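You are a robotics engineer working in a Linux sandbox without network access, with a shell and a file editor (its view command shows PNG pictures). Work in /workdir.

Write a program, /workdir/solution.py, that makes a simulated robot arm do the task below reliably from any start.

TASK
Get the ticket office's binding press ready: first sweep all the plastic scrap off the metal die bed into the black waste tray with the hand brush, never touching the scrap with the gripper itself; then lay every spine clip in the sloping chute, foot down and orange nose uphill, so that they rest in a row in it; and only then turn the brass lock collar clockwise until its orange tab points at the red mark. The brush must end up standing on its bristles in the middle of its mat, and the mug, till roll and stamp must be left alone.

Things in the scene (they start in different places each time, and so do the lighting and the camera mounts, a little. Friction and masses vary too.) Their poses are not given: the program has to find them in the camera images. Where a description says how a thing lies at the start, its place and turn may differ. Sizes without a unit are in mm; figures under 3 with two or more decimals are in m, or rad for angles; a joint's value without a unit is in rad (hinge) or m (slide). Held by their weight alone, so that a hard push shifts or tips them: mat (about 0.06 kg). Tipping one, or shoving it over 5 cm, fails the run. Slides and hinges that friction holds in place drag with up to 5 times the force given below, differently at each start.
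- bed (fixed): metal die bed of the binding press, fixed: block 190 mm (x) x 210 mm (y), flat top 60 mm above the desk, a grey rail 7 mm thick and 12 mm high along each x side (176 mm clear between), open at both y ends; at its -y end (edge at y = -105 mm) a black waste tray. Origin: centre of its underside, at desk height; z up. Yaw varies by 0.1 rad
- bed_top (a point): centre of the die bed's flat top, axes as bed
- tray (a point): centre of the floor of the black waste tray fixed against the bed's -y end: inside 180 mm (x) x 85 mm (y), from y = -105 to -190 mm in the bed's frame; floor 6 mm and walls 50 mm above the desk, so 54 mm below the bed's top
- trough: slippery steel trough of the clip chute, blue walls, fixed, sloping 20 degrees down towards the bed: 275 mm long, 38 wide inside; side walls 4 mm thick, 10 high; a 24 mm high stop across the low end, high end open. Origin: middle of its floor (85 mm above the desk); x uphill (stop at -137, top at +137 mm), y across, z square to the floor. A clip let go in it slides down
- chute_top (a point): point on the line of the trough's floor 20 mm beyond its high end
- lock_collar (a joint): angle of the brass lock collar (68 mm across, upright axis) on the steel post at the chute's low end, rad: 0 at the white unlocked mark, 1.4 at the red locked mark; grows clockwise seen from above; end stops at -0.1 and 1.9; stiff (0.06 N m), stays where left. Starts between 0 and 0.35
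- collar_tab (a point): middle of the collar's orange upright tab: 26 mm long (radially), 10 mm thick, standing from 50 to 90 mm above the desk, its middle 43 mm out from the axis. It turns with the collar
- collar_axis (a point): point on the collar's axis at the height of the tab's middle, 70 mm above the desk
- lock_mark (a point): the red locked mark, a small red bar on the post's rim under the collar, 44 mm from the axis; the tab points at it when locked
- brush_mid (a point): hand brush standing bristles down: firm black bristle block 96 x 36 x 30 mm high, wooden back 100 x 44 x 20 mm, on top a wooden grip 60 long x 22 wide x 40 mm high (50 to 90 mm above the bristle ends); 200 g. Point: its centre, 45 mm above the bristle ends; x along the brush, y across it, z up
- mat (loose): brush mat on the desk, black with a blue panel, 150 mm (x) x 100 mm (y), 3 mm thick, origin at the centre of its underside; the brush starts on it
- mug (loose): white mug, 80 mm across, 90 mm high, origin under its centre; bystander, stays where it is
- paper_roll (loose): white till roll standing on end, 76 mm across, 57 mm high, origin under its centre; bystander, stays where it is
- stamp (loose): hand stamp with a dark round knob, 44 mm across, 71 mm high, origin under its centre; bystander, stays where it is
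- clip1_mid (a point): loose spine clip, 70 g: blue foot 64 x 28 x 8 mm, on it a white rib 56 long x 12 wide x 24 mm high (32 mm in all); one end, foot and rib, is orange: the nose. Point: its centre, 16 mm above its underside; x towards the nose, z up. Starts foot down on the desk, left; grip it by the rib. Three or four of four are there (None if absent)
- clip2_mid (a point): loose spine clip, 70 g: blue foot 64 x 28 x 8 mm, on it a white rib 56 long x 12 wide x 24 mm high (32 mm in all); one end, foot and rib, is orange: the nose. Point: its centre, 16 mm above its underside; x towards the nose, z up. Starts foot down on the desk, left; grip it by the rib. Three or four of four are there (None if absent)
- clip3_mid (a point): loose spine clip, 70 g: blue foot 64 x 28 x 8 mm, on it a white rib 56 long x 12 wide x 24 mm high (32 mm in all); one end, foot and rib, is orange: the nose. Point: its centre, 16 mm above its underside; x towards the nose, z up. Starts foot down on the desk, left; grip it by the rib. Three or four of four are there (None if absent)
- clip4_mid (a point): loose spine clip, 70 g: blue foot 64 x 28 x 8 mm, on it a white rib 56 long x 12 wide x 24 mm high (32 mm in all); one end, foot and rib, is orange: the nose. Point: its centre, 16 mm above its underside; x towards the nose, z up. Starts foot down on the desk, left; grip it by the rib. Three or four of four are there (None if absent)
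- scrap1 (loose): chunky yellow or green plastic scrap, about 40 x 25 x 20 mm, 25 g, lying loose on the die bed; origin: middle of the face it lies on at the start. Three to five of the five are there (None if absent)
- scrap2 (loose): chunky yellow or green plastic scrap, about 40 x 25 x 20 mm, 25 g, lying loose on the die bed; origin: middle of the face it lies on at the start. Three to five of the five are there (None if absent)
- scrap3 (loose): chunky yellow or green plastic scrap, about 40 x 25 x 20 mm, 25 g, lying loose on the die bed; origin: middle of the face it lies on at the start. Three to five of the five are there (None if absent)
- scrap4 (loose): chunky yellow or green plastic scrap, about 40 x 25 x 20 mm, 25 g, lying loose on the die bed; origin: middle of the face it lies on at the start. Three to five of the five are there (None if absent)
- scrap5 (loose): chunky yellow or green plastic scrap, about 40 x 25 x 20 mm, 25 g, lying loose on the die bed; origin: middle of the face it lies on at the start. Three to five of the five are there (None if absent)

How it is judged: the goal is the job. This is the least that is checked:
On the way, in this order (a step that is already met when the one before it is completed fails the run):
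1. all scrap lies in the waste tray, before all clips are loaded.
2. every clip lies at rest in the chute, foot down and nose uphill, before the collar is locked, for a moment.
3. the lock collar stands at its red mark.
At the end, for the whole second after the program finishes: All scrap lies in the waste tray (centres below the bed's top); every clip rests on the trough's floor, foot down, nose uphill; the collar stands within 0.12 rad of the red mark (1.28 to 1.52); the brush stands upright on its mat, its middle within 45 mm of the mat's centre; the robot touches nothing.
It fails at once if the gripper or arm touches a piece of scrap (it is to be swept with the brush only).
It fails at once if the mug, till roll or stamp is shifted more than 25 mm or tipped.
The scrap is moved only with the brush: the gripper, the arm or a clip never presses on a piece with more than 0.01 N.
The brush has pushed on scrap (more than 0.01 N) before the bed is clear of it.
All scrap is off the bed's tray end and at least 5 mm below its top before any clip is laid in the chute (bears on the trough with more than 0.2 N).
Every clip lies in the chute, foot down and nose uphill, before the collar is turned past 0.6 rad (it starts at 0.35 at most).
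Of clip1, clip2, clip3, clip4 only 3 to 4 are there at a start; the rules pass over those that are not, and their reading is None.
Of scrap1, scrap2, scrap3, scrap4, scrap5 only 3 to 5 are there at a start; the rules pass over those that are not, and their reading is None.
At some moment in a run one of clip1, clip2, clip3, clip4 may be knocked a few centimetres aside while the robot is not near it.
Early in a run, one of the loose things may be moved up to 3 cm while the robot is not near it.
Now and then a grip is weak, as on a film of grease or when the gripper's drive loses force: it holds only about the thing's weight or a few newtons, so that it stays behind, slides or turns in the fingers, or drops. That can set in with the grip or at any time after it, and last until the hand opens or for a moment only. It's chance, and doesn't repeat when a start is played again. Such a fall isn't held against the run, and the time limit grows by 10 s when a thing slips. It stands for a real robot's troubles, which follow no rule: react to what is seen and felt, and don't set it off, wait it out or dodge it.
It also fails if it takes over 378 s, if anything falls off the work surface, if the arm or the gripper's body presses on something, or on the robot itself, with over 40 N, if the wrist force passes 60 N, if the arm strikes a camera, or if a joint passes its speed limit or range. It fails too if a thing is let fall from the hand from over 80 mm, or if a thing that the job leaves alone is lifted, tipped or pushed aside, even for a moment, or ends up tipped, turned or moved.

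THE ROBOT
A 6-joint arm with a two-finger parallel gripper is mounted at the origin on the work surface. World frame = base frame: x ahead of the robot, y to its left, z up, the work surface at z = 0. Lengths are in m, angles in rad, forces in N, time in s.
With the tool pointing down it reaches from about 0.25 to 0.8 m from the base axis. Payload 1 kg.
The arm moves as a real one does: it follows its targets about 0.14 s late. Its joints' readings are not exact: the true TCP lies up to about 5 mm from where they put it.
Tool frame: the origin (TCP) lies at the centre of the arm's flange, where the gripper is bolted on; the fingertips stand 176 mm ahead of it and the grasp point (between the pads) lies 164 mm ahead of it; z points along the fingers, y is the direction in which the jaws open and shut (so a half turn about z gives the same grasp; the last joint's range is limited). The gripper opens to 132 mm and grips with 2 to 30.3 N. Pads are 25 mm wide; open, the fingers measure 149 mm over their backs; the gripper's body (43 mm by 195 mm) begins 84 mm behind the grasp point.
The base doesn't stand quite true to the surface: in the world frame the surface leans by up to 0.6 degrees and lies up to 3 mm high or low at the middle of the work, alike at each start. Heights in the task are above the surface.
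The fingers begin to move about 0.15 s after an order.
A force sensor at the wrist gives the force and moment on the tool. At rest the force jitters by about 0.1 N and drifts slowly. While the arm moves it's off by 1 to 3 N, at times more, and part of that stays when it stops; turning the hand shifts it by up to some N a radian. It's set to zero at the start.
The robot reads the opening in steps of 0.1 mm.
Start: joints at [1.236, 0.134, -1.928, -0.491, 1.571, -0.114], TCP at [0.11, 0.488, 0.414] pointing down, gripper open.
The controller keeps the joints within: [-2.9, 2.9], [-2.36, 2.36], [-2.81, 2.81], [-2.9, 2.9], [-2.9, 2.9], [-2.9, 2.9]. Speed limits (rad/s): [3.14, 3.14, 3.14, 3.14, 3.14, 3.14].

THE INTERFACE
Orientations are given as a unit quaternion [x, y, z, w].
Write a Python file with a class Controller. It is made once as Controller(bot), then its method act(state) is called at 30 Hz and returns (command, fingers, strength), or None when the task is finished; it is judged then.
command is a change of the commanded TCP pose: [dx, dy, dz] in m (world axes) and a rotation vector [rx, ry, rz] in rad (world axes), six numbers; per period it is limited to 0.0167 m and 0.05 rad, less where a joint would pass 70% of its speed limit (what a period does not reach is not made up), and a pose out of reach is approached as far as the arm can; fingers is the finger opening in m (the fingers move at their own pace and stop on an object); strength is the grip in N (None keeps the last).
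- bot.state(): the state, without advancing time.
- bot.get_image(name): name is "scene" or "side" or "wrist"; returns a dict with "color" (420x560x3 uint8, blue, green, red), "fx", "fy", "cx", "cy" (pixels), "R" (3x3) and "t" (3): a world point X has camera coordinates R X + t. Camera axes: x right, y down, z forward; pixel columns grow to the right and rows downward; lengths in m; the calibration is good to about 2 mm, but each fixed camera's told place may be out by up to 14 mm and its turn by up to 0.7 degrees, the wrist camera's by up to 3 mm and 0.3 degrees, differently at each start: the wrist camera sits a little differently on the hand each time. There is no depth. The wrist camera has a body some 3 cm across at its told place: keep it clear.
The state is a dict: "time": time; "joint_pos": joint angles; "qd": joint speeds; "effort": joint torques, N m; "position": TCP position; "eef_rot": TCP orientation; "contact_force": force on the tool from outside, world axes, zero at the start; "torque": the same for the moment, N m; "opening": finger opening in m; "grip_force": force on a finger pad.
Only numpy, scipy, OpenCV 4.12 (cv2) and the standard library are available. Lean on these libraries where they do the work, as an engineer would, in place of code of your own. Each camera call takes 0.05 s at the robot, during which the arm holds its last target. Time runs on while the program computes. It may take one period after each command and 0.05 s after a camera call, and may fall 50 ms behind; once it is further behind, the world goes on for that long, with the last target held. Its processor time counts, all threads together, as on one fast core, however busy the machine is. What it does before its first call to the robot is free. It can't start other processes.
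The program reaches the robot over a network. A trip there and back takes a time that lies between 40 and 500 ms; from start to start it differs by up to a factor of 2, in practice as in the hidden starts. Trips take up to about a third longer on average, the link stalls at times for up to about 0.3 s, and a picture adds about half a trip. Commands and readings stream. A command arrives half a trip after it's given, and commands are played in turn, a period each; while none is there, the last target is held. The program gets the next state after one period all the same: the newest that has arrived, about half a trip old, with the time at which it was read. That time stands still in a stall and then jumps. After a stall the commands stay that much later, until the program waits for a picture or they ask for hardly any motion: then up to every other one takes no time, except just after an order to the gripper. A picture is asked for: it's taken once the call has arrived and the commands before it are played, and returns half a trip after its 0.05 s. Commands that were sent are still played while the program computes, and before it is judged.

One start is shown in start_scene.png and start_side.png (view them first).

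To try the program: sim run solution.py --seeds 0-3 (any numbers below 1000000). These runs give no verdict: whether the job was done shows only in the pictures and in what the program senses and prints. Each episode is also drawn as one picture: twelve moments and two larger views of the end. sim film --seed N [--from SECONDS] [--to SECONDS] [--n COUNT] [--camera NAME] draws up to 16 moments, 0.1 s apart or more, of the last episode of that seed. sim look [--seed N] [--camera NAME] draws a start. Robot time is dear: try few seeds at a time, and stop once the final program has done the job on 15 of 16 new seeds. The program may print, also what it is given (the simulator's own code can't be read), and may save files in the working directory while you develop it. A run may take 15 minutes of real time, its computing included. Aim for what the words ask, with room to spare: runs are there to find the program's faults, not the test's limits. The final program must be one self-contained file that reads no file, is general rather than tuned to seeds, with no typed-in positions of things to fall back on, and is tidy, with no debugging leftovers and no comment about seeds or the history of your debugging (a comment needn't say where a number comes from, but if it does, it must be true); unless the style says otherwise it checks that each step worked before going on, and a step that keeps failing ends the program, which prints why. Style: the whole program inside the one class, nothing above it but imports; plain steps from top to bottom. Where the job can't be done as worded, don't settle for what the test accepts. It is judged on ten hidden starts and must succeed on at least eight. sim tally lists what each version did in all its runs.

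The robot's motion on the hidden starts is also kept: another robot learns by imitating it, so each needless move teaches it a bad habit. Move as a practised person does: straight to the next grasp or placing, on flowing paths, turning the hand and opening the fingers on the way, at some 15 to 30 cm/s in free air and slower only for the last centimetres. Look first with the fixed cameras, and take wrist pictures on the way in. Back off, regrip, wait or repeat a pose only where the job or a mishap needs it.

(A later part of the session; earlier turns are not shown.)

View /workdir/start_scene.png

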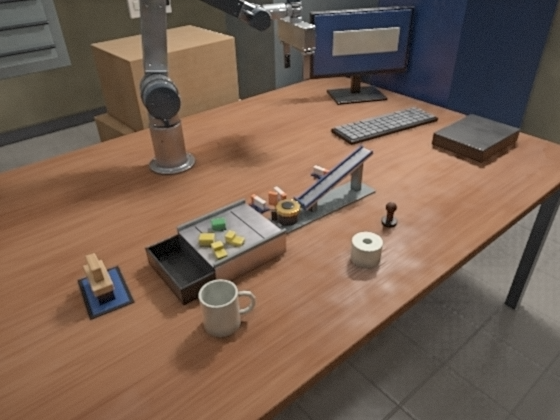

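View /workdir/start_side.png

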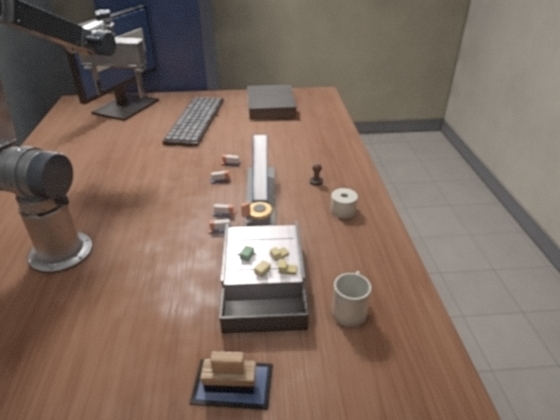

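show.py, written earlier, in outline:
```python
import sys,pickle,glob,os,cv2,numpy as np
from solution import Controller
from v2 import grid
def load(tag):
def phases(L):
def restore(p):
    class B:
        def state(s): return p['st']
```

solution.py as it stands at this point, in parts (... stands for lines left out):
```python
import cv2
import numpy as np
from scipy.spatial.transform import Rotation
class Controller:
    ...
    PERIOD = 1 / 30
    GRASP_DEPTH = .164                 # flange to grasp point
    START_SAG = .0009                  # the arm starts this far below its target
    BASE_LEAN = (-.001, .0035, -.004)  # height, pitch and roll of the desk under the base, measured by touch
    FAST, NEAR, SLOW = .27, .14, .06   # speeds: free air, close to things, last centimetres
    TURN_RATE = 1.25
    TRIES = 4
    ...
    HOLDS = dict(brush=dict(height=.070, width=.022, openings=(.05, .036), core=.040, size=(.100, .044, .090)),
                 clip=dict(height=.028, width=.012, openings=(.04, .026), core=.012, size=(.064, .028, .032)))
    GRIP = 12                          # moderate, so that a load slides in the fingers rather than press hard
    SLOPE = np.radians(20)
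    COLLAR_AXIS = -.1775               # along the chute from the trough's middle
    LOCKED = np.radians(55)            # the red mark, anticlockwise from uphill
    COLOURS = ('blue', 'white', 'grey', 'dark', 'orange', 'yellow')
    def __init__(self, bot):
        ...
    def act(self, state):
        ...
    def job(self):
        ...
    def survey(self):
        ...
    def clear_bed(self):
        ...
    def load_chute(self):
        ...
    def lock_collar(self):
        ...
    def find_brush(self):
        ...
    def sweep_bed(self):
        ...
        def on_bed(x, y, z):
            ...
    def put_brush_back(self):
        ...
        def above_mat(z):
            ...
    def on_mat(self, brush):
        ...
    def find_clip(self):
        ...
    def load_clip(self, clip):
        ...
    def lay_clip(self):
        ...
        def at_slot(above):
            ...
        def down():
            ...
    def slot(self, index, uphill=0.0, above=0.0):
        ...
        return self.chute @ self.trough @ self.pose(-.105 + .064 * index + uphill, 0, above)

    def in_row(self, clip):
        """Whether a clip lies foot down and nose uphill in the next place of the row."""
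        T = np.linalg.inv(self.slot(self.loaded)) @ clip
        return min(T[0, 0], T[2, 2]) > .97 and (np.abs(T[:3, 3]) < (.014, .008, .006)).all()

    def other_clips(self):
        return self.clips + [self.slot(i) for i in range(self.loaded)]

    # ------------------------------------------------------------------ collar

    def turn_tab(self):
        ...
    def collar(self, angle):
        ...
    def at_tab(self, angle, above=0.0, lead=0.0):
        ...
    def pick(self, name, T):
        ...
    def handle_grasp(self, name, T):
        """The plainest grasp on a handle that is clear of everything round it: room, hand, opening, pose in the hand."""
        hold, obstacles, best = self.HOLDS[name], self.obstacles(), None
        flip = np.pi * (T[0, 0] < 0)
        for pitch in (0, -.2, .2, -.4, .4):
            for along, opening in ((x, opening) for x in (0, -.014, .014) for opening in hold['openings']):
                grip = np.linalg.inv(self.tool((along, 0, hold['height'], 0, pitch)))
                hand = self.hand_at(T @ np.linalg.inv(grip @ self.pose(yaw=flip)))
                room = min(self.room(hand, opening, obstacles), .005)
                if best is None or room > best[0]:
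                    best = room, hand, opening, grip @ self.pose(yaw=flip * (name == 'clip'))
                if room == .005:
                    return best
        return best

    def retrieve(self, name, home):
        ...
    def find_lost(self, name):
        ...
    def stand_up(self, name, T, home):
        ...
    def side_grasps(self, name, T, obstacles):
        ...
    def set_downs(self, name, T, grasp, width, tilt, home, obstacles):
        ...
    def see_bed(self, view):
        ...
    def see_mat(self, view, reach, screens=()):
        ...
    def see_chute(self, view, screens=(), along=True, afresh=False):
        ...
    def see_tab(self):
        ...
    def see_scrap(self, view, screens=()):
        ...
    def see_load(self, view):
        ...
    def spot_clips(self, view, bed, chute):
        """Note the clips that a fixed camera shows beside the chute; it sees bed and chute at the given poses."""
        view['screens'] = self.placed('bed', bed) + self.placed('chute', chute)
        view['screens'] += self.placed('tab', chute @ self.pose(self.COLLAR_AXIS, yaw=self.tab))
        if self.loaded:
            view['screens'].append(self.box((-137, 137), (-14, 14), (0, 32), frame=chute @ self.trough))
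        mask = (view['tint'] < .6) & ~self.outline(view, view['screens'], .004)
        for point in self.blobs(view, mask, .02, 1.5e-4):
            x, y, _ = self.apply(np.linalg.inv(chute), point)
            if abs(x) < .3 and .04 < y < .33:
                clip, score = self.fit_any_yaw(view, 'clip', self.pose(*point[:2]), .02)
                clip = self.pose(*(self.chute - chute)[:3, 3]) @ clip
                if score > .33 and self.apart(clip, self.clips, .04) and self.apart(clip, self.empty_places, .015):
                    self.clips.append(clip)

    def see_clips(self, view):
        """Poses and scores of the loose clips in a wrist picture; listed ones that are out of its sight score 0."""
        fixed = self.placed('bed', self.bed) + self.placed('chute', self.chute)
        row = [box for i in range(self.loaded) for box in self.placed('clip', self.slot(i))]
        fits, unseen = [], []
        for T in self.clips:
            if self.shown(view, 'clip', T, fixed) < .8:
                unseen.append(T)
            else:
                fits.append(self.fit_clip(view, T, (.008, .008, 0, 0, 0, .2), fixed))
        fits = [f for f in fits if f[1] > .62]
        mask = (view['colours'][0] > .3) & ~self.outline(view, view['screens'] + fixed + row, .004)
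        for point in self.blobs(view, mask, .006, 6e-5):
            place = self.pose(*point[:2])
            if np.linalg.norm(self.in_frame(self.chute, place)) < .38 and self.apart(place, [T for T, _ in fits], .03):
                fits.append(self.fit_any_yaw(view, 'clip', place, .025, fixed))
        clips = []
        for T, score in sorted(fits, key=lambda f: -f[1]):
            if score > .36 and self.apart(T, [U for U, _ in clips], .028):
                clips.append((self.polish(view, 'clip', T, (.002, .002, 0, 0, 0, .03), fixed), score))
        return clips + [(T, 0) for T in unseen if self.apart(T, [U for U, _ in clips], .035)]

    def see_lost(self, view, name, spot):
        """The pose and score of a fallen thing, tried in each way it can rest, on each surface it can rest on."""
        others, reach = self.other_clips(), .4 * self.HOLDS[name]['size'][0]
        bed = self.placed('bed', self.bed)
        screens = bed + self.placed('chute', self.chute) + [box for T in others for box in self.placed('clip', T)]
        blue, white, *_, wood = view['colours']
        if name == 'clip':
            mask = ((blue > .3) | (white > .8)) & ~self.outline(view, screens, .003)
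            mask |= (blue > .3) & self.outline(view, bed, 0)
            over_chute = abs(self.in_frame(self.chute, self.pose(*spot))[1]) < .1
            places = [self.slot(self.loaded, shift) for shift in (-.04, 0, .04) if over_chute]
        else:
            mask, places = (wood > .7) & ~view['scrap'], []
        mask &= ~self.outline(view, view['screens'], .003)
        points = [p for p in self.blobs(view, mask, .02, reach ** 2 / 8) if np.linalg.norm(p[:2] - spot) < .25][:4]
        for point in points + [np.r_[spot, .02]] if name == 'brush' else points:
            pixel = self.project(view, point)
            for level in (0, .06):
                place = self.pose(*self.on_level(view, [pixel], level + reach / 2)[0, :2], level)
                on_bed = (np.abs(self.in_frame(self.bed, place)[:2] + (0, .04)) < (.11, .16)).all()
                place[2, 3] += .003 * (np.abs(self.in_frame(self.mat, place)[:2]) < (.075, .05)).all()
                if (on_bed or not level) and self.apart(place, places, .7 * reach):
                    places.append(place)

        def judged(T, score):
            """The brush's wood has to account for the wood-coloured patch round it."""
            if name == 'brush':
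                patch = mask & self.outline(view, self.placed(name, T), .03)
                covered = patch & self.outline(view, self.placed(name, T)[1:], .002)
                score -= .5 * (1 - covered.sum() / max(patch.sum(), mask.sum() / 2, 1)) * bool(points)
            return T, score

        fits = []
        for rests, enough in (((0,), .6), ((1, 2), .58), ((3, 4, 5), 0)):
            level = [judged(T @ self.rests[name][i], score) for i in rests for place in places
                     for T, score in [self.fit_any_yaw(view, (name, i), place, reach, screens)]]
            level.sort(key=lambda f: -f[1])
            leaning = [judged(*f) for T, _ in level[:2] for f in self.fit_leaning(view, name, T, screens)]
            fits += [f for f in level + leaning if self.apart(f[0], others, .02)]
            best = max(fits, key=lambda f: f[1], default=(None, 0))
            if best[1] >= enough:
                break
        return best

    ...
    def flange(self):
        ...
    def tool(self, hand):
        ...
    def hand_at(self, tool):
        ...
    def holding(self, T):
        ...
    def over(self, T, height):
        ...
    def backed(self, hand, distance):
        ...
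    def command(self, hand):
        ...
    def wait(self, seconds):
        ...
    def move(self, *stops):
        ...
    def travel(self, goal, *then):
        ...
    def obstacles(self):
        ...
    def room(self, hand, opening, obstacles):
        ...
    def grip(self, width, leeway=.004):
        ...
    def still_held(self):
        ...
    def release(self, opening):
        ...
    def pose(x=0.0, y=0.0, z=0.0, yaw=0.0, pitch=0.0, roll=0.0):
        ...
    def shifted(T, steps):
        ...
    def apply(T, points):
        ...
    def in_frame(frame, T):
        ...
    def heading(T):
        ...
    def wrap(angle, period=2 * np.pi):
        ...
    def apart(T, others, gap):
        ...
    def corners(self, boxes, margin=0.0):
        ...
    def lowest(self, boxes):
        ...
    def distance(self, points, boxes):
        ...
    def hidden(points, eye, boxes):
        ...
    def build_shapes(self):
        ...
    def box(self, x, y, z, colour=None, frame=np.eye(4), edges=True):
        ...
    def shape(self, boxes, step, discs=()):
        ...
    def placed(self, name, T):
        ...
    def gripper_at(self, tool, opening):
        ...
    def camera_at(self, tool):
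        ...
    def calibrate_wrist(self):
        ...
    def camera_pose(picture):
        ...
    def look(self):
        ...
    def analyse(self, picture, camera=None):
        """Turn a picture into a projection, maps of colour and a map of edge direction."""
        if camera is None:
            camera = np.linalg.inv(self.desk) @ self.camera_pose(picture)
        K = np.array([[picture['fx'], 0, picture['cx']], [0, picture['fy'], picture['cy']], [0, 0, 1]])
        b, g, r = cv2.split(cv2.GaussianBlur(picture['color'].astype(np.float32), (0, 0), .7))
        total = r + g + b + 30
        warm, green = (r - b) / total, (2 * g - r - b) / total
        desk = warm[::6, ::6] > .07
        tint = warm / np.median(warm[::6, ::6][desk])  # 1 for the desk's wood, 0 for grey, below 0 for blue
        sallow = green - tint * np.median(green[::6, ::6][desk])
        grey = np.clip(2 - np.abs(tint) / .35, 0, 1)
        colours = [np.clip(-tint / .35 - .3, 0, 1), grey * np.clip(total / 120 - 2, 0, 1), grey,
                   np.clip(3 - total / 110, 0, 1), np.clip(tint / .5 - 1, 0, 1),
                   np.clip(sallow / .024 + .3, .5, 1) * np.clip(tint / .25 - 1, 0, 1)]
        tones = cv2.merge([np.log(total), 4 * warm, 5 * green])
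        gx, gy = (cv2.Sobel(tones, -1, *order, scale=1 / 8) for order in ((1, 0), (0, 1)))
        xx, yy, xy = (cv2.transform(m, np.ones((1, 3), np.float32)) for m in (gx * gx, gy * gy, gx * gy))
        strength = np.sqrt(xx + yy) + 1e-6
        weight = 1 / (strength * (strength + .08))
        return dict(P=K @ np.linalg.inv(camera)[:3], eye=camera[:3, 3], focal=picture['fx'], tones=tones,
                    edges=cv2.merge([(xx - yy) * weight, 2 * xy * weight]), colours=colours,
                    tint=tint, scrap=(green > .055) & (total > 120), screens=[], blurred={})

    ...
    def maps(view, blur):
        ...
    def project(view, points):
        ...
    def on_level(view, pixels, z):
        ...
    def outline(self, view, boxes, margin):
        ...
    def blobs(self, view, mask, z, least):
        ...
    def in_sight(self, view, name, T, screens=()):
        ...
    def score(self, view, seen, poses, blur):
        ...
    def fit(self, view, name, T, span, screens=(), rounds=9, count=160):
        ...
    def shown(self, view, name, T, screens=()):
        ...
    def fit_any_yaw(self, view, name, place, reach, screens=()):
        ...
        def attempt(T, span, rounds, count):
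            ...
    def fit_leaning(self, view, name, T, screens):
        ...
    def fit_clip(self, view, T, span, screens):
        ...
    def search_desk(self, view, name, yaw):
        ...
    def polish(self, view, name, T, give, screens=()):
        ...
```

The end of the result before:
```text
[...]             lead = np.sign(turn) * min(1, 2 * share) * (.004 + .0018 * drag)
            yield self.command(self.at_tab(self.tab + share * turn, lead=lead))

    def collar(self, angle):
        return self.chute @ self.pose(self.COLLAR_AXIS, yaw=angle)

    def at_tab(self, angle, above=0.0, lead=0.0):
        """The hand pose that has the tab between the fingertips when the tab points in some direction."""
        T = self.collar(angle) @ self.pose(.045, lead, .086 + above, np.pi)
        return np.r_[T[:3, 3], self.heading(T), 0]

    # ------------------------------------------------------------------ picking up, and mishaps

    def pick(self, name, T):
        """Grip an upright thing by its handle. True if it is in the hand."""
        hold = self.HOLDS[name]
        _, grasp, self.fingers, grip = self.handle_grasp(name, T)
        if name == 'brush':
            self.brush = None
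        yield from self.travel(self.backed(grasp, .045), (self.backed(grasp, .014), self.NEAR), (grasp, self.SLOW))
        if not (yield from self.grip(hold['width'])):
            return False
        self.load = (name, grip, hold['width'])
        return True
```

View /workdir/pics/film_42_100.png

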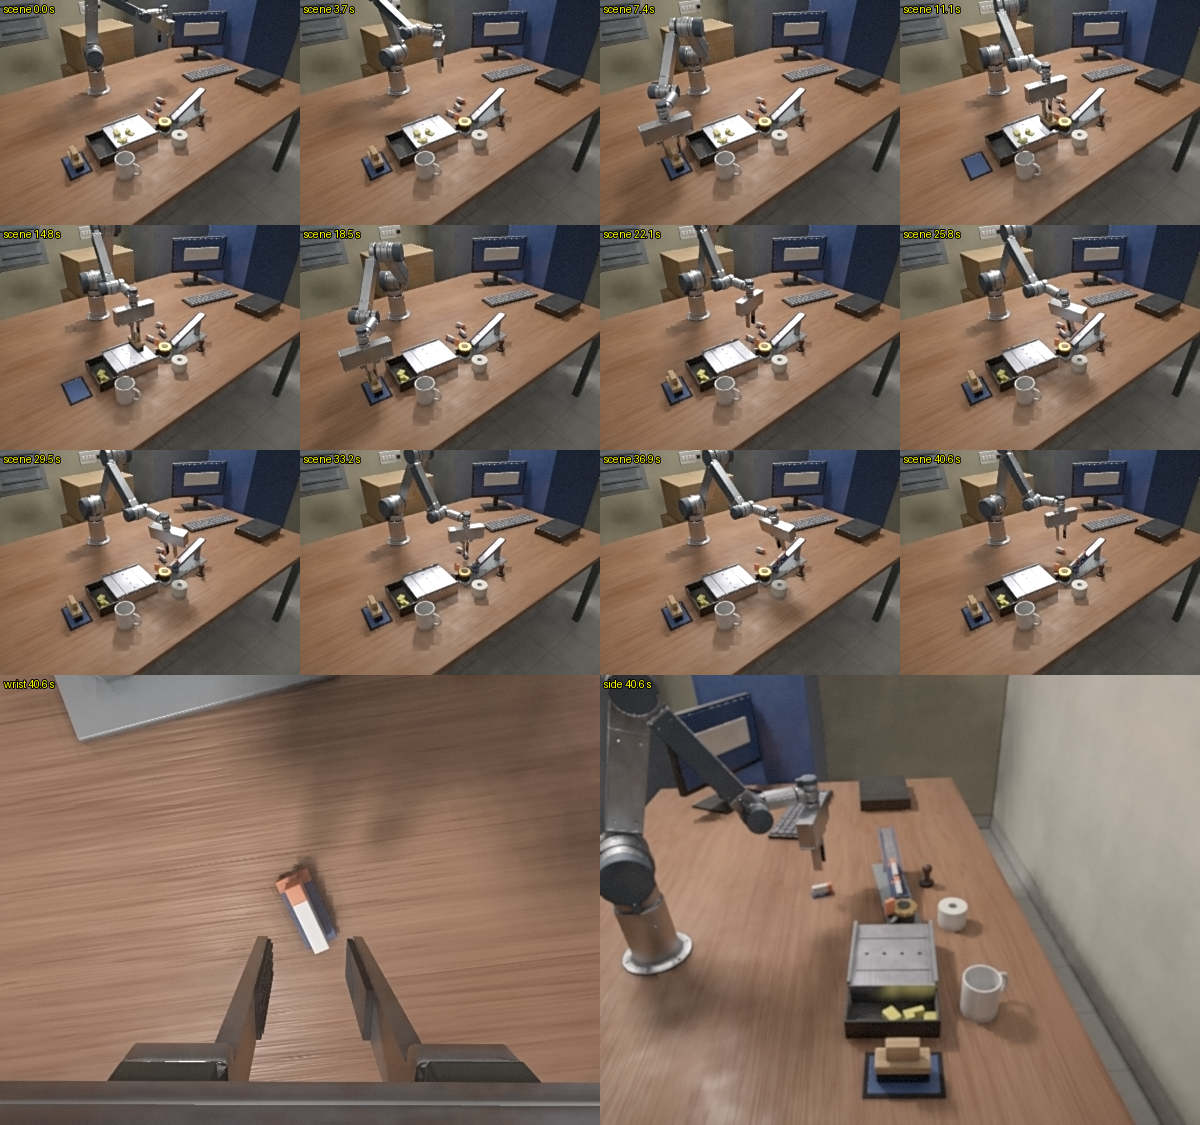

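```bash
cd /workdir && python3 show.py 1.1751 f
```

View /workdir/z.png

```text
0 0.3 side job bed 564.9 -136.6 0.0 -0.08 s0.66 | chute 591.3 221.5 0.0 1.69 s0.44 | mat 563.1 -412.9 0.0 -0.09 s0.56 | clip 455.1 73.8 0.0 -2.83 s0.47 | clip 384.6 209.2 0.0 0.41 s0.40
1 0.7 scene job bed 570.5 -112.7 0.0 -0.09 s0.62 | chute 603.4 256.8 0.0 1.64 s0.54 | mat 565.0 -395.1 0.0 -0.09 s0.64 | clip 434.1 180.4 0.0 2.99 s0.43 | clip 461.4 103.7 0.0 -2.94 s0.43 | clip 515.1 14.1 0.0 1.37 s0.13
2 1.1 wrist survey pads -1.1 -2.3 -3.0 0.00 s0.76
3 6.2 wrist find_brush mat 563.9 -404.6 0.0 -0.10 s0.58 | brush 586.3 -409.1 3.0 -0.25 s0.47 | brush 567.5 -404.4 3.0 -0.07 s0.63 | brush 567.7 -406.6 3.0 0.05 s0.57 | mat 564.1 -404.0 0.0 -0.10 s0.75
4 10.0 wrist sweep_bed brush 601.9 -80.5 92.7 -0.08 s0.54 | brush 601.1 -80.4 87.3 -0.08 s0.53 | bed 567.7 -123.4 0.0 -0.09 s0.69 | chute 596.2 238.8 0.0 1.66 s0.71
5 16.3 wrist sweep_bed brush 523.1 -220.6 83.6 -0.09 s0.59 | brush 522.8 -220.5 80.9 -0.09 s0.59 | bed 568.3 -124.9 0.0 -0.10 s0.73 | mat 562.7 -402.9 0.0 -0.09 s0.83
6 19.3 wrist put_brush_back brush 562.6 -405.3 3.0 -0.09 s0.71 | mat 563.7 -403.8 0.0 -0.09 s0.79
7 22.0 wrist find_clip clip 392.4 220.8 0.0 0.28 s0.55 | clip 435.9 169.2 0.0 -3.09 s0.15 | clip 461.0 84.2 0.0 -3.00 s0.62 | clip 464.1 173.1 0.0 2.99 s0.57
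8 26.1 wrist lay_clip chute 597.0 241.2 0.0 1.65 s0.70
9 28.5 wrist lay_clip clip 603.0 142.3 49.1 1.65 s0.70 | chute 597.3 241.0 0.0 1.65 s0.73
10 30.6 wrist find_clip clip 463.4 172.5 0.0 2.99 s0.63
11 36.0 wrist lay_clip clip 598.2 201.5 70.6 1.65 s0.68 | chute 597.4 241.0 0.0 1.65 s0.74
12 36.4 side job clip 387.3 202.1 0.0 -0.16 s0.44
13 38.7 wrist find_clip 
14 39.1 side job clip 387.2 202.3 0.0 -0.12 s0.46 | clip 371.3 470.7 0.0 -1.54 s0.31
```

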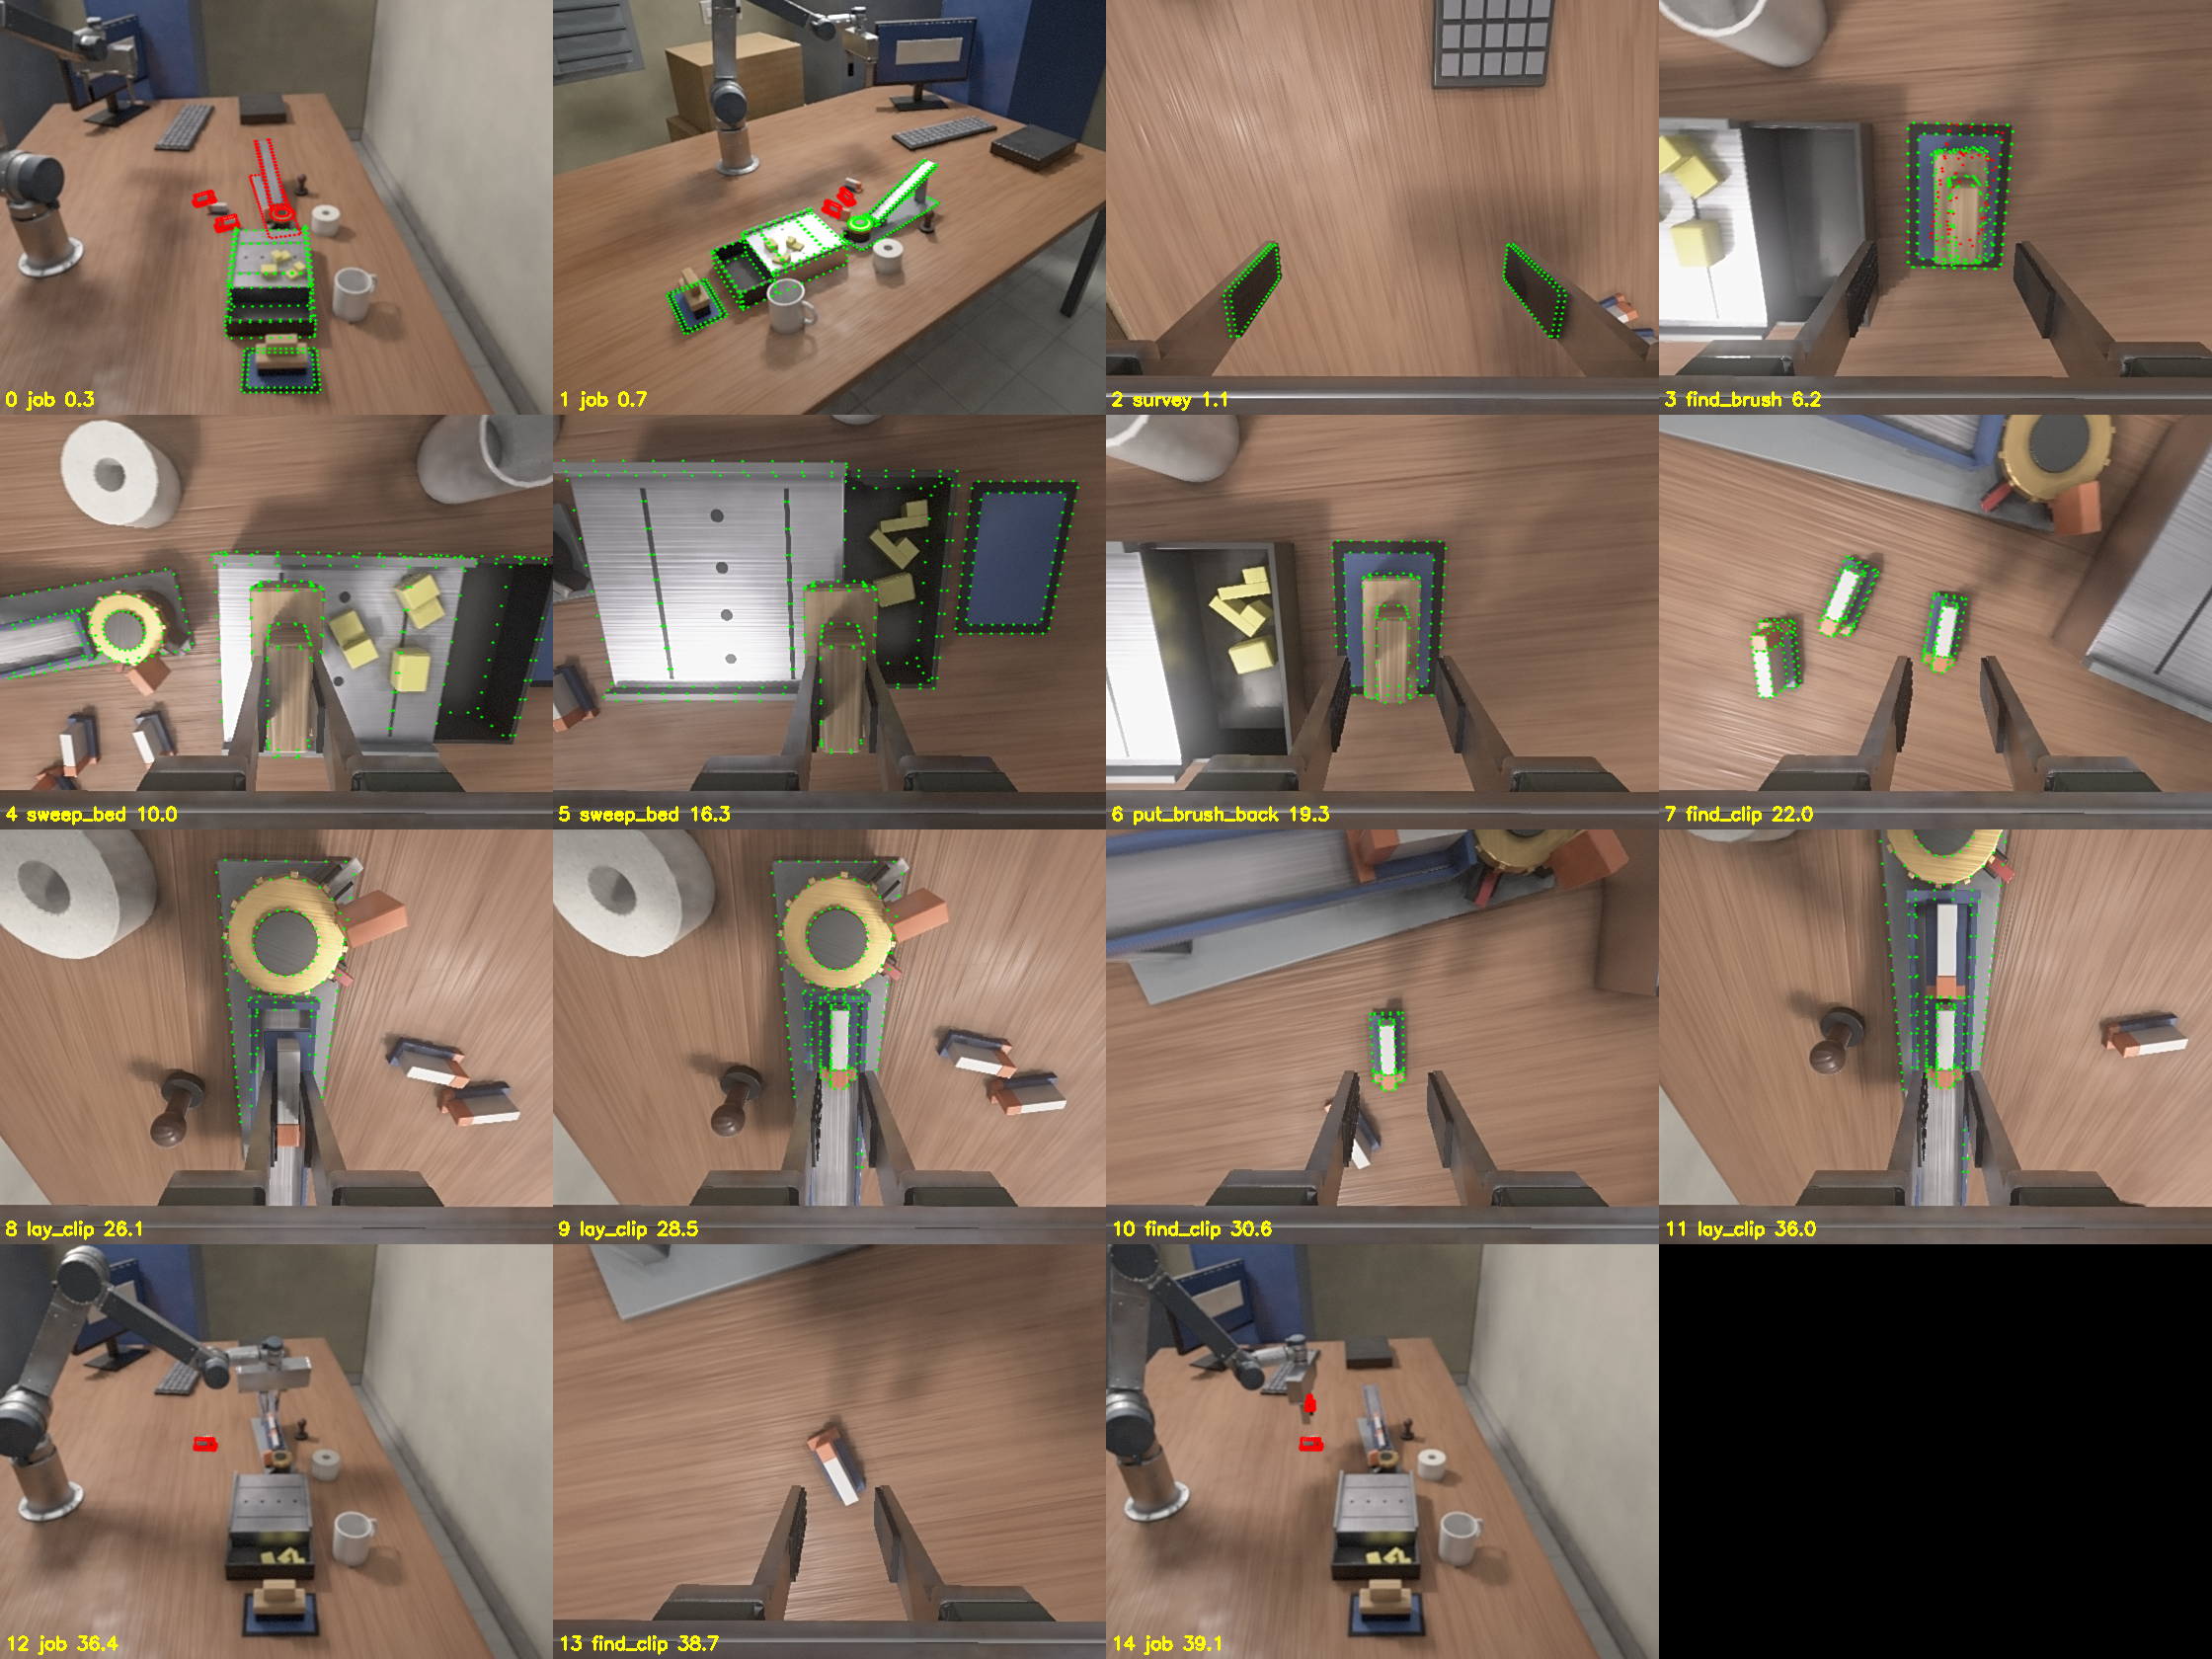

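```bash
cd /workdir && cat > t11.py <<'E'
from show import *
P,L=load('1.1751'); out=[]
for i in (7,10,13):
    p=P[i]; v=C.analyse(p,np.eye(4))
    out+=[p['color']]+[cv2.cvtColor((m*255).clip(0,255).astype(np.uint8),8) for m in (v['colours'][0],v['colours'][1],1.0*(v['tint']<.45))]
cv2.imwrite('z.png',grid(out,4))
p=P[13]; v=C.analyse(p,np.eye(4)); print(np.round(v['tint'][225:232,270:320:2],1)*10)
E
python3 t11.py; ls r | wc -l; ls -t r | head -50 | tr '\n' ' '
```

View /workdir/z.png

```text
[[ 4.  0. -1.  0.  0.  1.  1.  1.  1.  1.  1.  1.  1.  1. -1. -1. -2. -0.  2.  6.  8.  9.  9.  9.  9.]
 [ 5.  1. -1. -0.  0.  1.  1.  1.  1.  1.  1.  1.  2.  1. -0. -1. -2. -1.  2.  5.  7.  9.  9.  8.  9.]
 [ 6.  2. -1. -1.  0.  1.  1.  1.  1.  1.  1.  1.  2.  1.  0. -1. -2. -1.  1.  5.  7.  8.  9.  8.  9.]
 [ 7.  3. -0. -1. -0.  0.  1.  1.  1.  1.  1.  1.  1.  1.  1. -1. -2. -1.  0.  4.  7.  8.  9.  8.  9.]
 [ 7.  4.  0. -1. -0.  0.  1.  1.  1.  1.  1.  1.  1.  2.  1. -1. -2. -1. -0.  3.  6.  8.  9.  9.  9.]
 [ 8.  5.  1. -1. -0.  0.  1.  1.  1.  1.  1.  1.  1.  2.  1. -0. -1. -2. -1.  2.  5.  8.  9.  9.  9.]
 [ 8.  6.  2. -1. -1.  0.  0.  1.  1.  1.  1.  1.  1.  2.  1.  0. -1. -2. -1.  1.  4.  7.  9.  8.  9.]]
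17
1.1751.pkl 1.1768.pkl 1.1787.pkl 1.1924.pkl 1.1900.pkl 1.2130.pkl 1.1907.pkl 1.1802.pkl 1.2286.pkl 1.2314.pkl 1.1849.pkl 1.1985.pkl 1.1814.pkl 1.1761.pkl 1.1744.pkl 1.1785.pkl 1.1488.pkl
```

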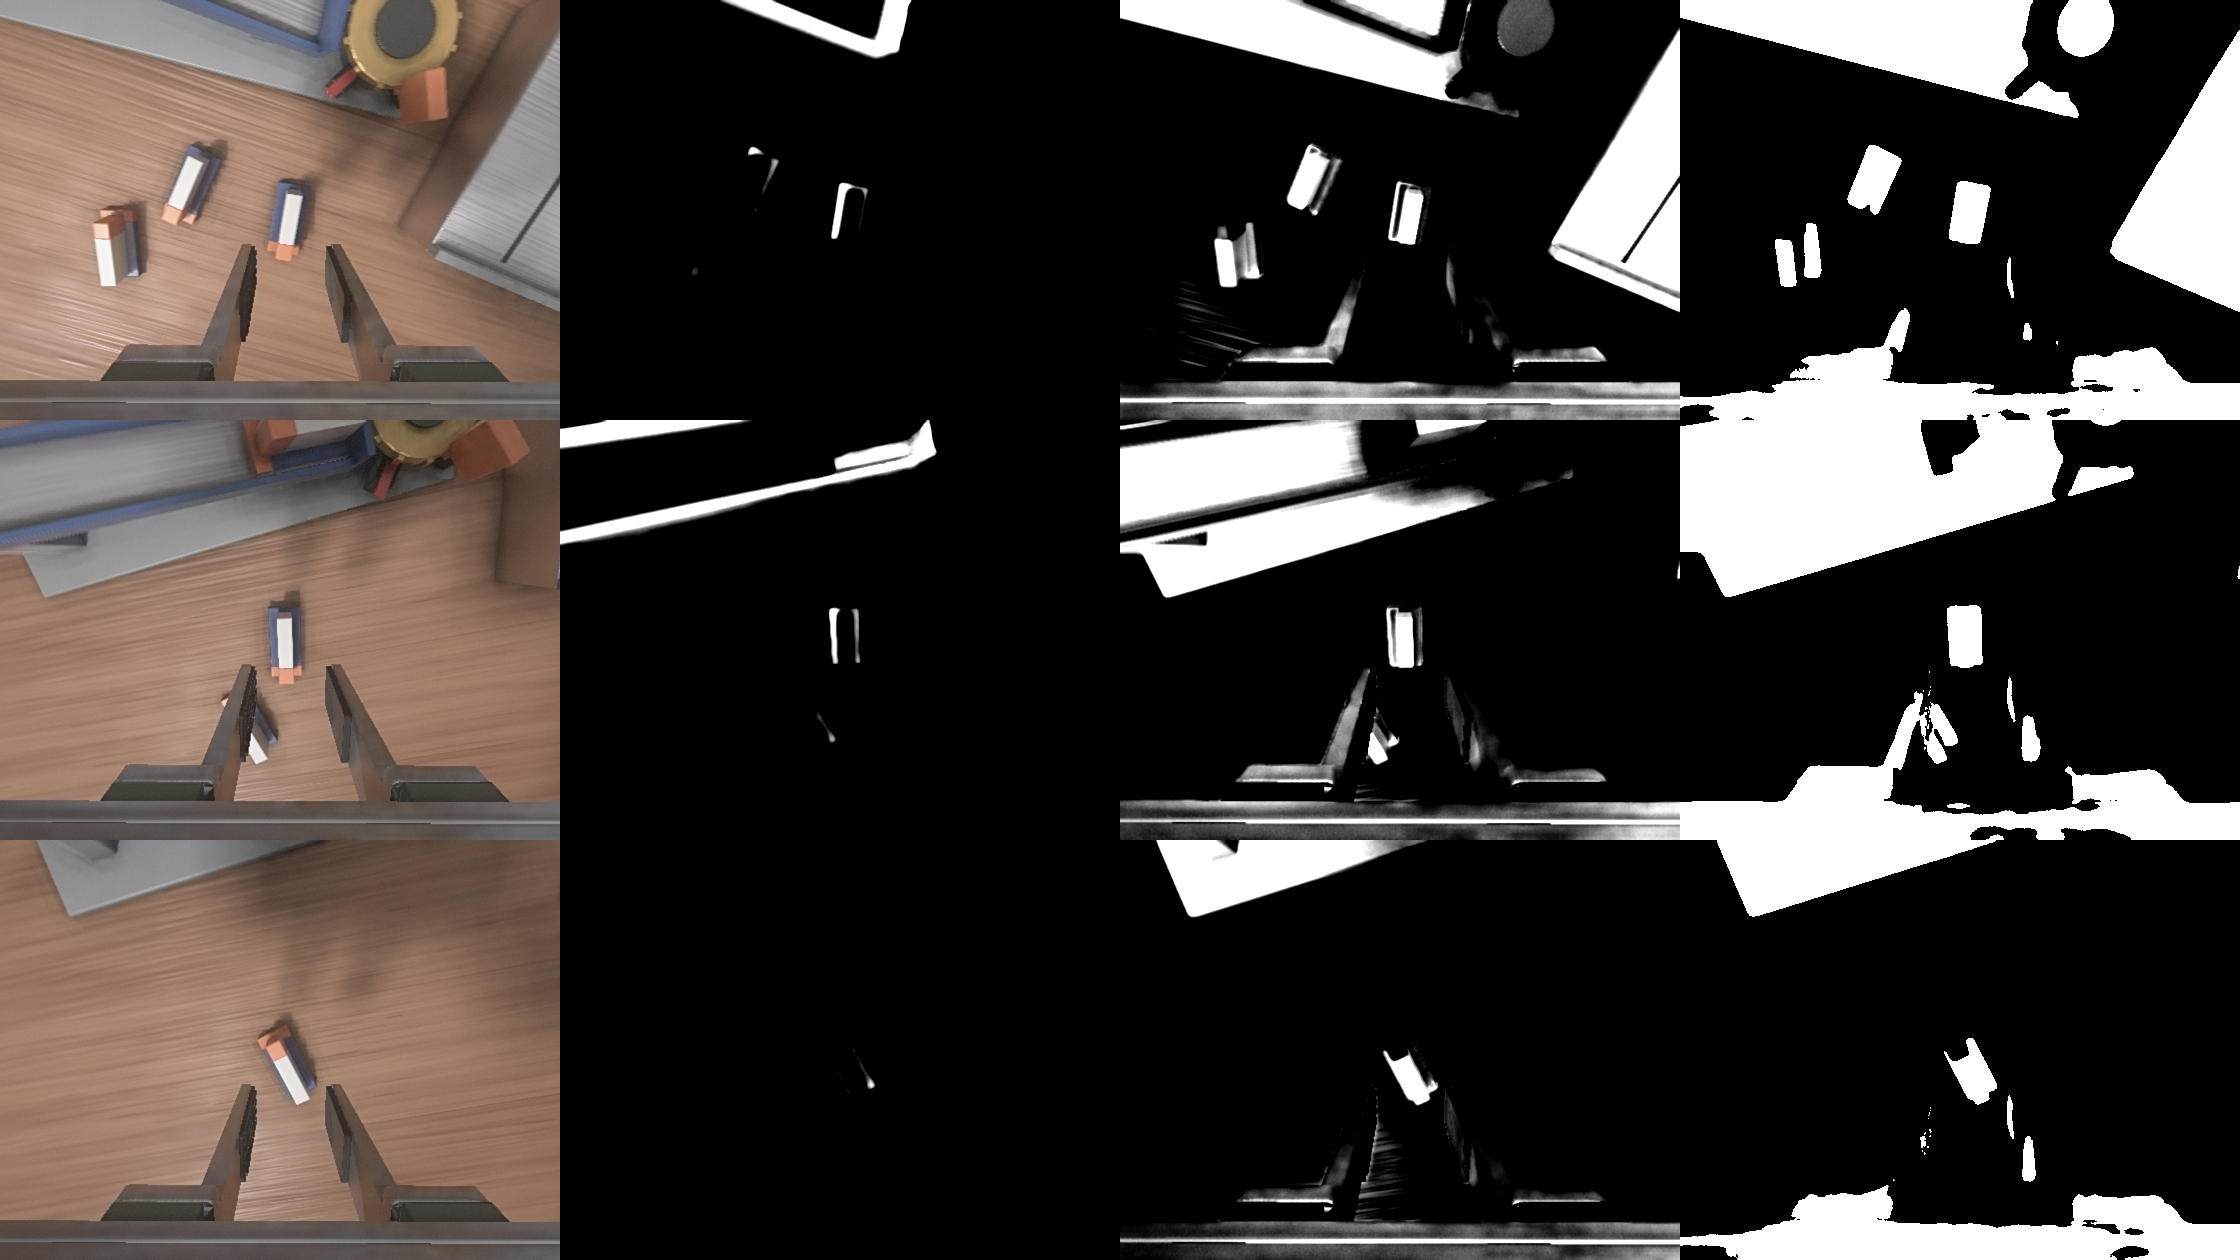

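```bash
cd /workdir && cp solution.py old_solution.py && python3 - <<'E'
s=open('solution.py').read()
s=s.replace("""        fits = [f for f in fits if f[1] > .62]
        mask = (view['colours'][0] > .3) & ~self.outline(view, view['screens'] + fixed + row, .004)
        for point in self.blobs(view, mask, .006, 6e-5):
            place = self.pose(*point[:2])
            if np.linalg.norm(self.in_frame(self.chute, place)) < .38 and self.apart(place, [T for T, _ in fits], .03):
                fits.append(self.fit_any_yaw(view, 'clip', place, .025, fixed))
""","""        mask = view['pale'] & ~self.outline(view, view['screens'] + fixed + row, .004)
        for point in self.blobs(view, mask, .018, 1.5e-4):
            place = self.pose(*point[:2])
            if self.beside(self.chute, place) and self.apart(place, [T for T, score in fits if score > .62], .03):
                fits.append(self.fit_any_yaw(view, 'clip', place, .025, fixed))
""")
s=s.replace("""            x, y, _ = self.apply(np.linalg.inv(chute), point)
            if abs(x) < .3 and .04 < y < .33:
                clip, score = self.fit_any_yaw(view, 'clip', self.pose(*point[:2]), .02)
""","""            place = self.pose(*point[:2])
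            if self.beside(chute, place):
                clip, score = self.fit_any_yaw(view, 'clip', place, .02)
""")
s=s.replace("""    def other_clips(self):""","""    def beside(self, chute, place):
        \"\"\"Whether a place is on the part of the desk between the chute and the robot, where the clips lie.\"\"\"
        x, y, _ = self.in_frame(chute, place)
        return abs(x) < .3 and .04 < y < .33

    def other_clips(self):""")
s=s.replace("colours = [np.clip(-tint / .35 - .3, 0, 1),","colours = [np.clip(.2 - tint / .45, 0, 1),")
s=s.replace("""        tones = cv2.merge([np.log(total)""","""        pale = cv2.morphologyEx((tint < .45).astype(np.uint8), cv2.MORPH_OPEN, np.ones((3, 3), np.uint8)) > 0
        tones = cv2.merge([np.log(total)""")
s=s.replace("tint=tint, scrap=","tint=tint, pale=pale, scrap=")
s=s.replace("""        blue, white, *_, wood = view['colours']
        if name == 'clip':
            mask = ((blue > .3) | (white > .8)) & ~self.outline(view, screens, .003)
            mask |= (blue > .3) & self.outline(view, bed, 0)
""","""        if name == 'clip':
            mask = view['pale'] & ~self.outline(view, screens, .003)
            mask |= (view['tint'] < -.2) & self.outline(view, bed, 0)
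""")
s=s.replace("(wood > .7) & ~view['scrap'], []","(view['colours'][-1] > .7) & ~view['scrap'], []")
s=s.replace('''"""The plainest grasp on a handle that is clear of everything round it: room, hand, opening, pose in the hand."""''','''"""The plainest grasp on a handle that clears everything round it: room, hand, opening, pose in the hand."""''')
open('solution.py','w').write(s)
E
cat t10.py
cat > t12.py <<'E'
import importlib,copy,time,glob
from show import *
import old_solution, solution
def rest(M,p):
    c=M.Controller.__new__(M.Controller); c.random=np.random.default_rng(0); c.shapes=C.shapes; c.rests=C.rests; c.trough=C.trough
    h,pi,ro=c.BASE_LEAN; c.desk=c.pose(z=h,pitch=pi,roll=ro)
    for k,v in p['ctx'].items(): setattr(c,k,copy.deepcopy(v))
    class B:
        def state(s): return p['st']
        def get_image(s,n): return p
    c.bot=B(); c.chute_seen=True; return c
if __name__=='__main__':
  for f in sorted(glob.glob('r/*.pkl')):
    P,L=load(f[2:-4])
    for i,p in enumerate(P):
        if p['who']=='find_clip' and 'ctx' in p:
            o=[]
            for M in (old_solution,solution):
                c=rest(M,p); v=c.look(); t=time.process_time(); r=c.see_clips(v); t=time.process_time()-t
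                r.sort(key=lambda f:f[0][1,3])
                o.append('%.2fs '%t+' '.join('(%d,%d,%.1f|%.2f)'%(*T[:2,3]*1000,C.heading(T),s) for T,s in r))
            print(f[2:-4],i,'%-95s'%o[0],'\n         ',o[1])
E
OMP_NUM_THREADS=1 python3 t12.py
```

```text
from show import *
import time
O=[]
for t in ['1.1900','1.1787','1.1924','1.1768','1.1802','1.2314']:
    P,L=load(t)
    for p in P:
        if 'lost' in p:
            c=restore(p); v=c.look(); t0=time.process_time(); T,s=c.see_lost(v,*p['lost']); print(t,p['lost'][0],'%.1fs'%(time.process_time()-t0),T[:3,3]*1000,T[:3,2].round(2).tolist(),round(s,2),'was',[(f[2][:3,3]*1000,round(f[3],2)) for f in p['fits']])
            img=cv2.resize(p['color'],None,fx=2,fy=2); q=c.project(v,c.apply(T,c.in_sight(v,p['lost'][0],T)['edge']))*2+.5
            for a in q: cv2.circle(img,tuple(a.round().astype(int).tolist()),1,(0,255,0),-1)
            m=q.mean(0).astype(int).clip(150,[970,690]); O.append(img[m[1]-150:m[1]+150,m[0]-150:m[0]+150])
cv2.imwrite('z.png',grid(O,5))
P,L=load('1.1900'); p=P[3]; c=restore(p); c.scrap=np.zeros((0,3)); g=c.find_brush(); c.travel=lambda *a:iter(()); c.retrieve=lambda *a:iter(())
fit=c.fit
def f(v,n,*a,**k): r=fit(v,n,*a,**k); print(n,r[0][:3,3]*1000,round(c.heading(r[0]),2),round(r[1],2),c.shown(v,n,r[0])); return r
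c.fit=f; list(g)
1.1751 7 0.39s (461,84,-3.0|0.62) (464,172,3.0|0.57)                                                     
          0.66s (461,84,-3.0|0.65) (464,172,3.0|0.59) (392,221,0.3|0.57)
1.1751 10 0.15s (463,172,3.0|0.63)                                                                        
          0.29s (463,172,3.0|0.65) (377,216,-2.9|0.37)
1.1751 13 0.00s                                                                                           
          0.18s (391,220,0.3|0.63)
1.1768 9 0.36s (420,100,2.7|0.68) (421,195,-2.7|0.69) (481,281,0.4|0.72)                                 
          0.35s (420,100,2.7|0.70) (421,195,-2.7|0.71) (481,281,0.4|0.74)
1.1768 12 0.35s (421,193,-2.7|0.66) (481,280,0.4|0.73) (464,399,-0.2|0.76)                                
          0.35s (421,193,-2.7|0.68) (481,280,0.4|0.74) (464,399,-0.2|0.77)
1.1768 16 0.21s (481,280,0.4|0.68) (465,399,-0.2|0.72)                                                    
          0.20s (481,280,0.4|0.70) (465,399,-0.2|0.74)
1.1768 18 0.18s (465,400,-0.2|0.66)                                                                       
          0.19s (465,400,-0.2|0.69)
1.1787 10 0.37s (472,107,0.0|0.64) (472,230,-2.9|0.63) (370,356,0.0|0.00) (444,359,0.0|0.45)              
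          0.30s (472,107,0.0|0.66) (472,230,-2.9|0.65) (370,356,0.0|0.00) (444,359,0.0|0.45)
1.1787 13 0.24s (472,230,-2.9|0.68) (445,358,0.0|0.72)                                                    
          0.23s (472,230,-2.9|0.70) (445,358,0.0|0.73)
1.1787 17 0.18s (445,358,0.0|0.70)                                                                        
          0.17s (445,358,0.0|0.71)
1.1802 7 0.36s (413,111,-3.1|0.65) (434,369,0.4|0.00)                                                    
          0.72s (413,111,-3.1|0.67) (471,228,-2.9|0.59) (454,299,-0.3|0.58) (434,369,0.4|0.00)
1.1802 11 0.43s (473,226,-2.9|0.66) (456,298,-0.3|0.62) (439,372,0.4|0.65)                                
          0.45s (473,226,-2.9|0.68) (456,298,-0.3|0.64) (439,372,0.4|0.67)
1.1814 7 0.24s (403,124,0.3|0.73) (395,198,0.3|0.74) (410,292,-2.9|0.66)                                 
          0.36s (403,124,0.3|0.75) (395,198,0.3|0.75) (487,228,-2.5|0.38) (410,292,-2.9|0.69)
1.1814 10 0.08s (395,198,0.3|0.73) (410,292,-2.9|0.67)                                                    
          0.07s (395,198,0.3|0.75) (410,292,-2.9|0.70)
1.1814 12 0.04s (410,292,-2.9|0.68)                                                                       
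          0.04s (410,292,-2.9|0.70)
1.1849 7 0.17s (455,60,-0.3|0.69) (490,232,-2.9|0.69) (372,233,0.5|0.00) (377,387,-2.7|0.00)             
          0.16s (455,60,-0.3|0.70) (490,232,-2.9|0.70) (372,233,0.5|0.00) (377,387,-2.7|0.00)
1.1849 10 0.27s (491,231,-2.9|0.64) (392,287,0.4|0.62) (386,387,3.0|0.70)                                 
          0.30s (491,231,-2.9|0.65) (392,287,0.4|0.65) (386,387,3.0|0.72)
1.1849 12 0.06s (491,231,-2.9|0.66) (385,387,3.0|0.68)                                                    
          0.07s (491,231,-2.9|0.67) (385,387,3.0|0.69)
1.1849 14 0.04s (386,387,3.0|0.65)                                                                        
          0.04s (386,387,3.0|0.67)
1.1907 7 0.29s (424,23,-0.2|0.73) (463,123,-2.9|0.75) (443,229,-0.2|0.70) (396,246,-0.1|0.00)            
          0.26s (424,23,-0.2|0.74) (463,123,-2.9|0.76) (443,229,-0.2|0.72) (396,246,-0.1|0.00)
1.1907 12 0.14s (463,122,-2.9|0.68) (443,227,-0.2|0.69)                                                   
          0.15s (463,122,-2.9|0.70) (444,227,-0.2|0.70)
1.1907 15 0.11s (444,227,-0.2|0.70)                                                                       
          0.12s (444,227,-0.2|0.71)
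1.1924 8 0.23s (405,191,-3.0|0.64) (419,417,0.4|0.65)                                                    
          0.39s (405,191,-3.0|0.67) (413,302,-2.9|0.64) (489,318,1.5|0.38) (419,417,0.4|0.67)
1.1924 11 0.27s (414,301,-2.9|0.69) (420,418,0.4|0.68)                                                    
          0.38s (414,301,-2.9|0.71) (420,418,0.4|0.69)
1.1924 15 0.16s (414,302,-2.9|0.67)                                                                       
          0.30s (414,302,-2.9|0.69) (507,401,3.1|0.38)
1.1985 7 0.38s (413,182,-0.1|0.70) (419,266,2.7|0.71) (479,392,2.8|0.76)                                 
          0.38s (413,182,-0.1|0.72) (419,266,2.7|0.73) (479,392,2.8|0.78)
1.1985 10 0.25s (371,239,2.7|0.53) (479,393,2.8|0.75)                                                     
          0.25s (390,229,-0.4|0.43) (479,393,2.8|0.77)
1.1985 11 0.21s (371,238,2.7|0.78) (481,393,2.8|0.72)                                                     
          0.22s (371,238,2.7|0.79) (481,393,2.8|0.75)
1.1985 13 0.05s (371,240,2.7|0.71)                                                                        
          0.05s (371,240,2.7|0.74)
1.2130 7 0.43s (428,127,2.7|0.70) (420,279,2.7|0.69) (464,307,-0.2|0.74) (426,393,0.5|0.51)              
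          0.38s (428,127,2.7|0.72) (464,307,-0.2|0.75) (426,393,0.5|0.50)
1.2130 14 0.18s (420,279,2.7|0.71) (464,307,-0.1|0.73) (425,394,0.5|0.77)                                 
          0.20s (420,279,2.7|0.73) (464,307,-0.1|0.75) (425,394,0.5|0.78)
1.2130 17 0.19s (464,307,-0.2|0.71) (426,394,0.5|0.76)                                                    
          0.19s (464,307,-0.2|0.72) (426,394,0.5|0.76)
1.2130 20 0.16s (426,394,0.5|0.73)                                                                        
          0.16s (426,394,0.5|0.74)
1.2286 7 0.28s (412,102,3.0|0.67) (444,262,0.2|0.76) (423,444,0.5|0.00)                                  
          0.36s (412,102,3.0|0.68) (444,263,0.2|0.77) (423,444,0.5|0.00)
1.2314 7 0.35s (448,83,-2.9|0.65) (472,160,-0.1|0.69) (425,279,0.2|0.79) (383,362,-2.7|0.00)             
          0.54s (448,83,-2.9|0.67) (472,160,-0.1|0.71) (425,279,0.2|0.80) (383,362,-2.7|0.00)
1.2314 10 0.08s (472,160,-0.1|0.66) (426,279,0.2|0.72) (383,362,-2.7|0.00)                                
          0.07s (472,160,-0.1|0.68) (426,279,0.2|0.73) (383,362,-2.7|0.00)
1.2314 12 0.22s (426,278,0.2|0.68) (386,351,-2.9|0.67)                                                    
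          0.21s (426,278,0.2|0.69) (386,351,-2.9|0.70)
1.2314 14 0.04s (387,351,-2.9|0.65)                                                                       
          0.04s (386,351,-2.9|0.66)
```

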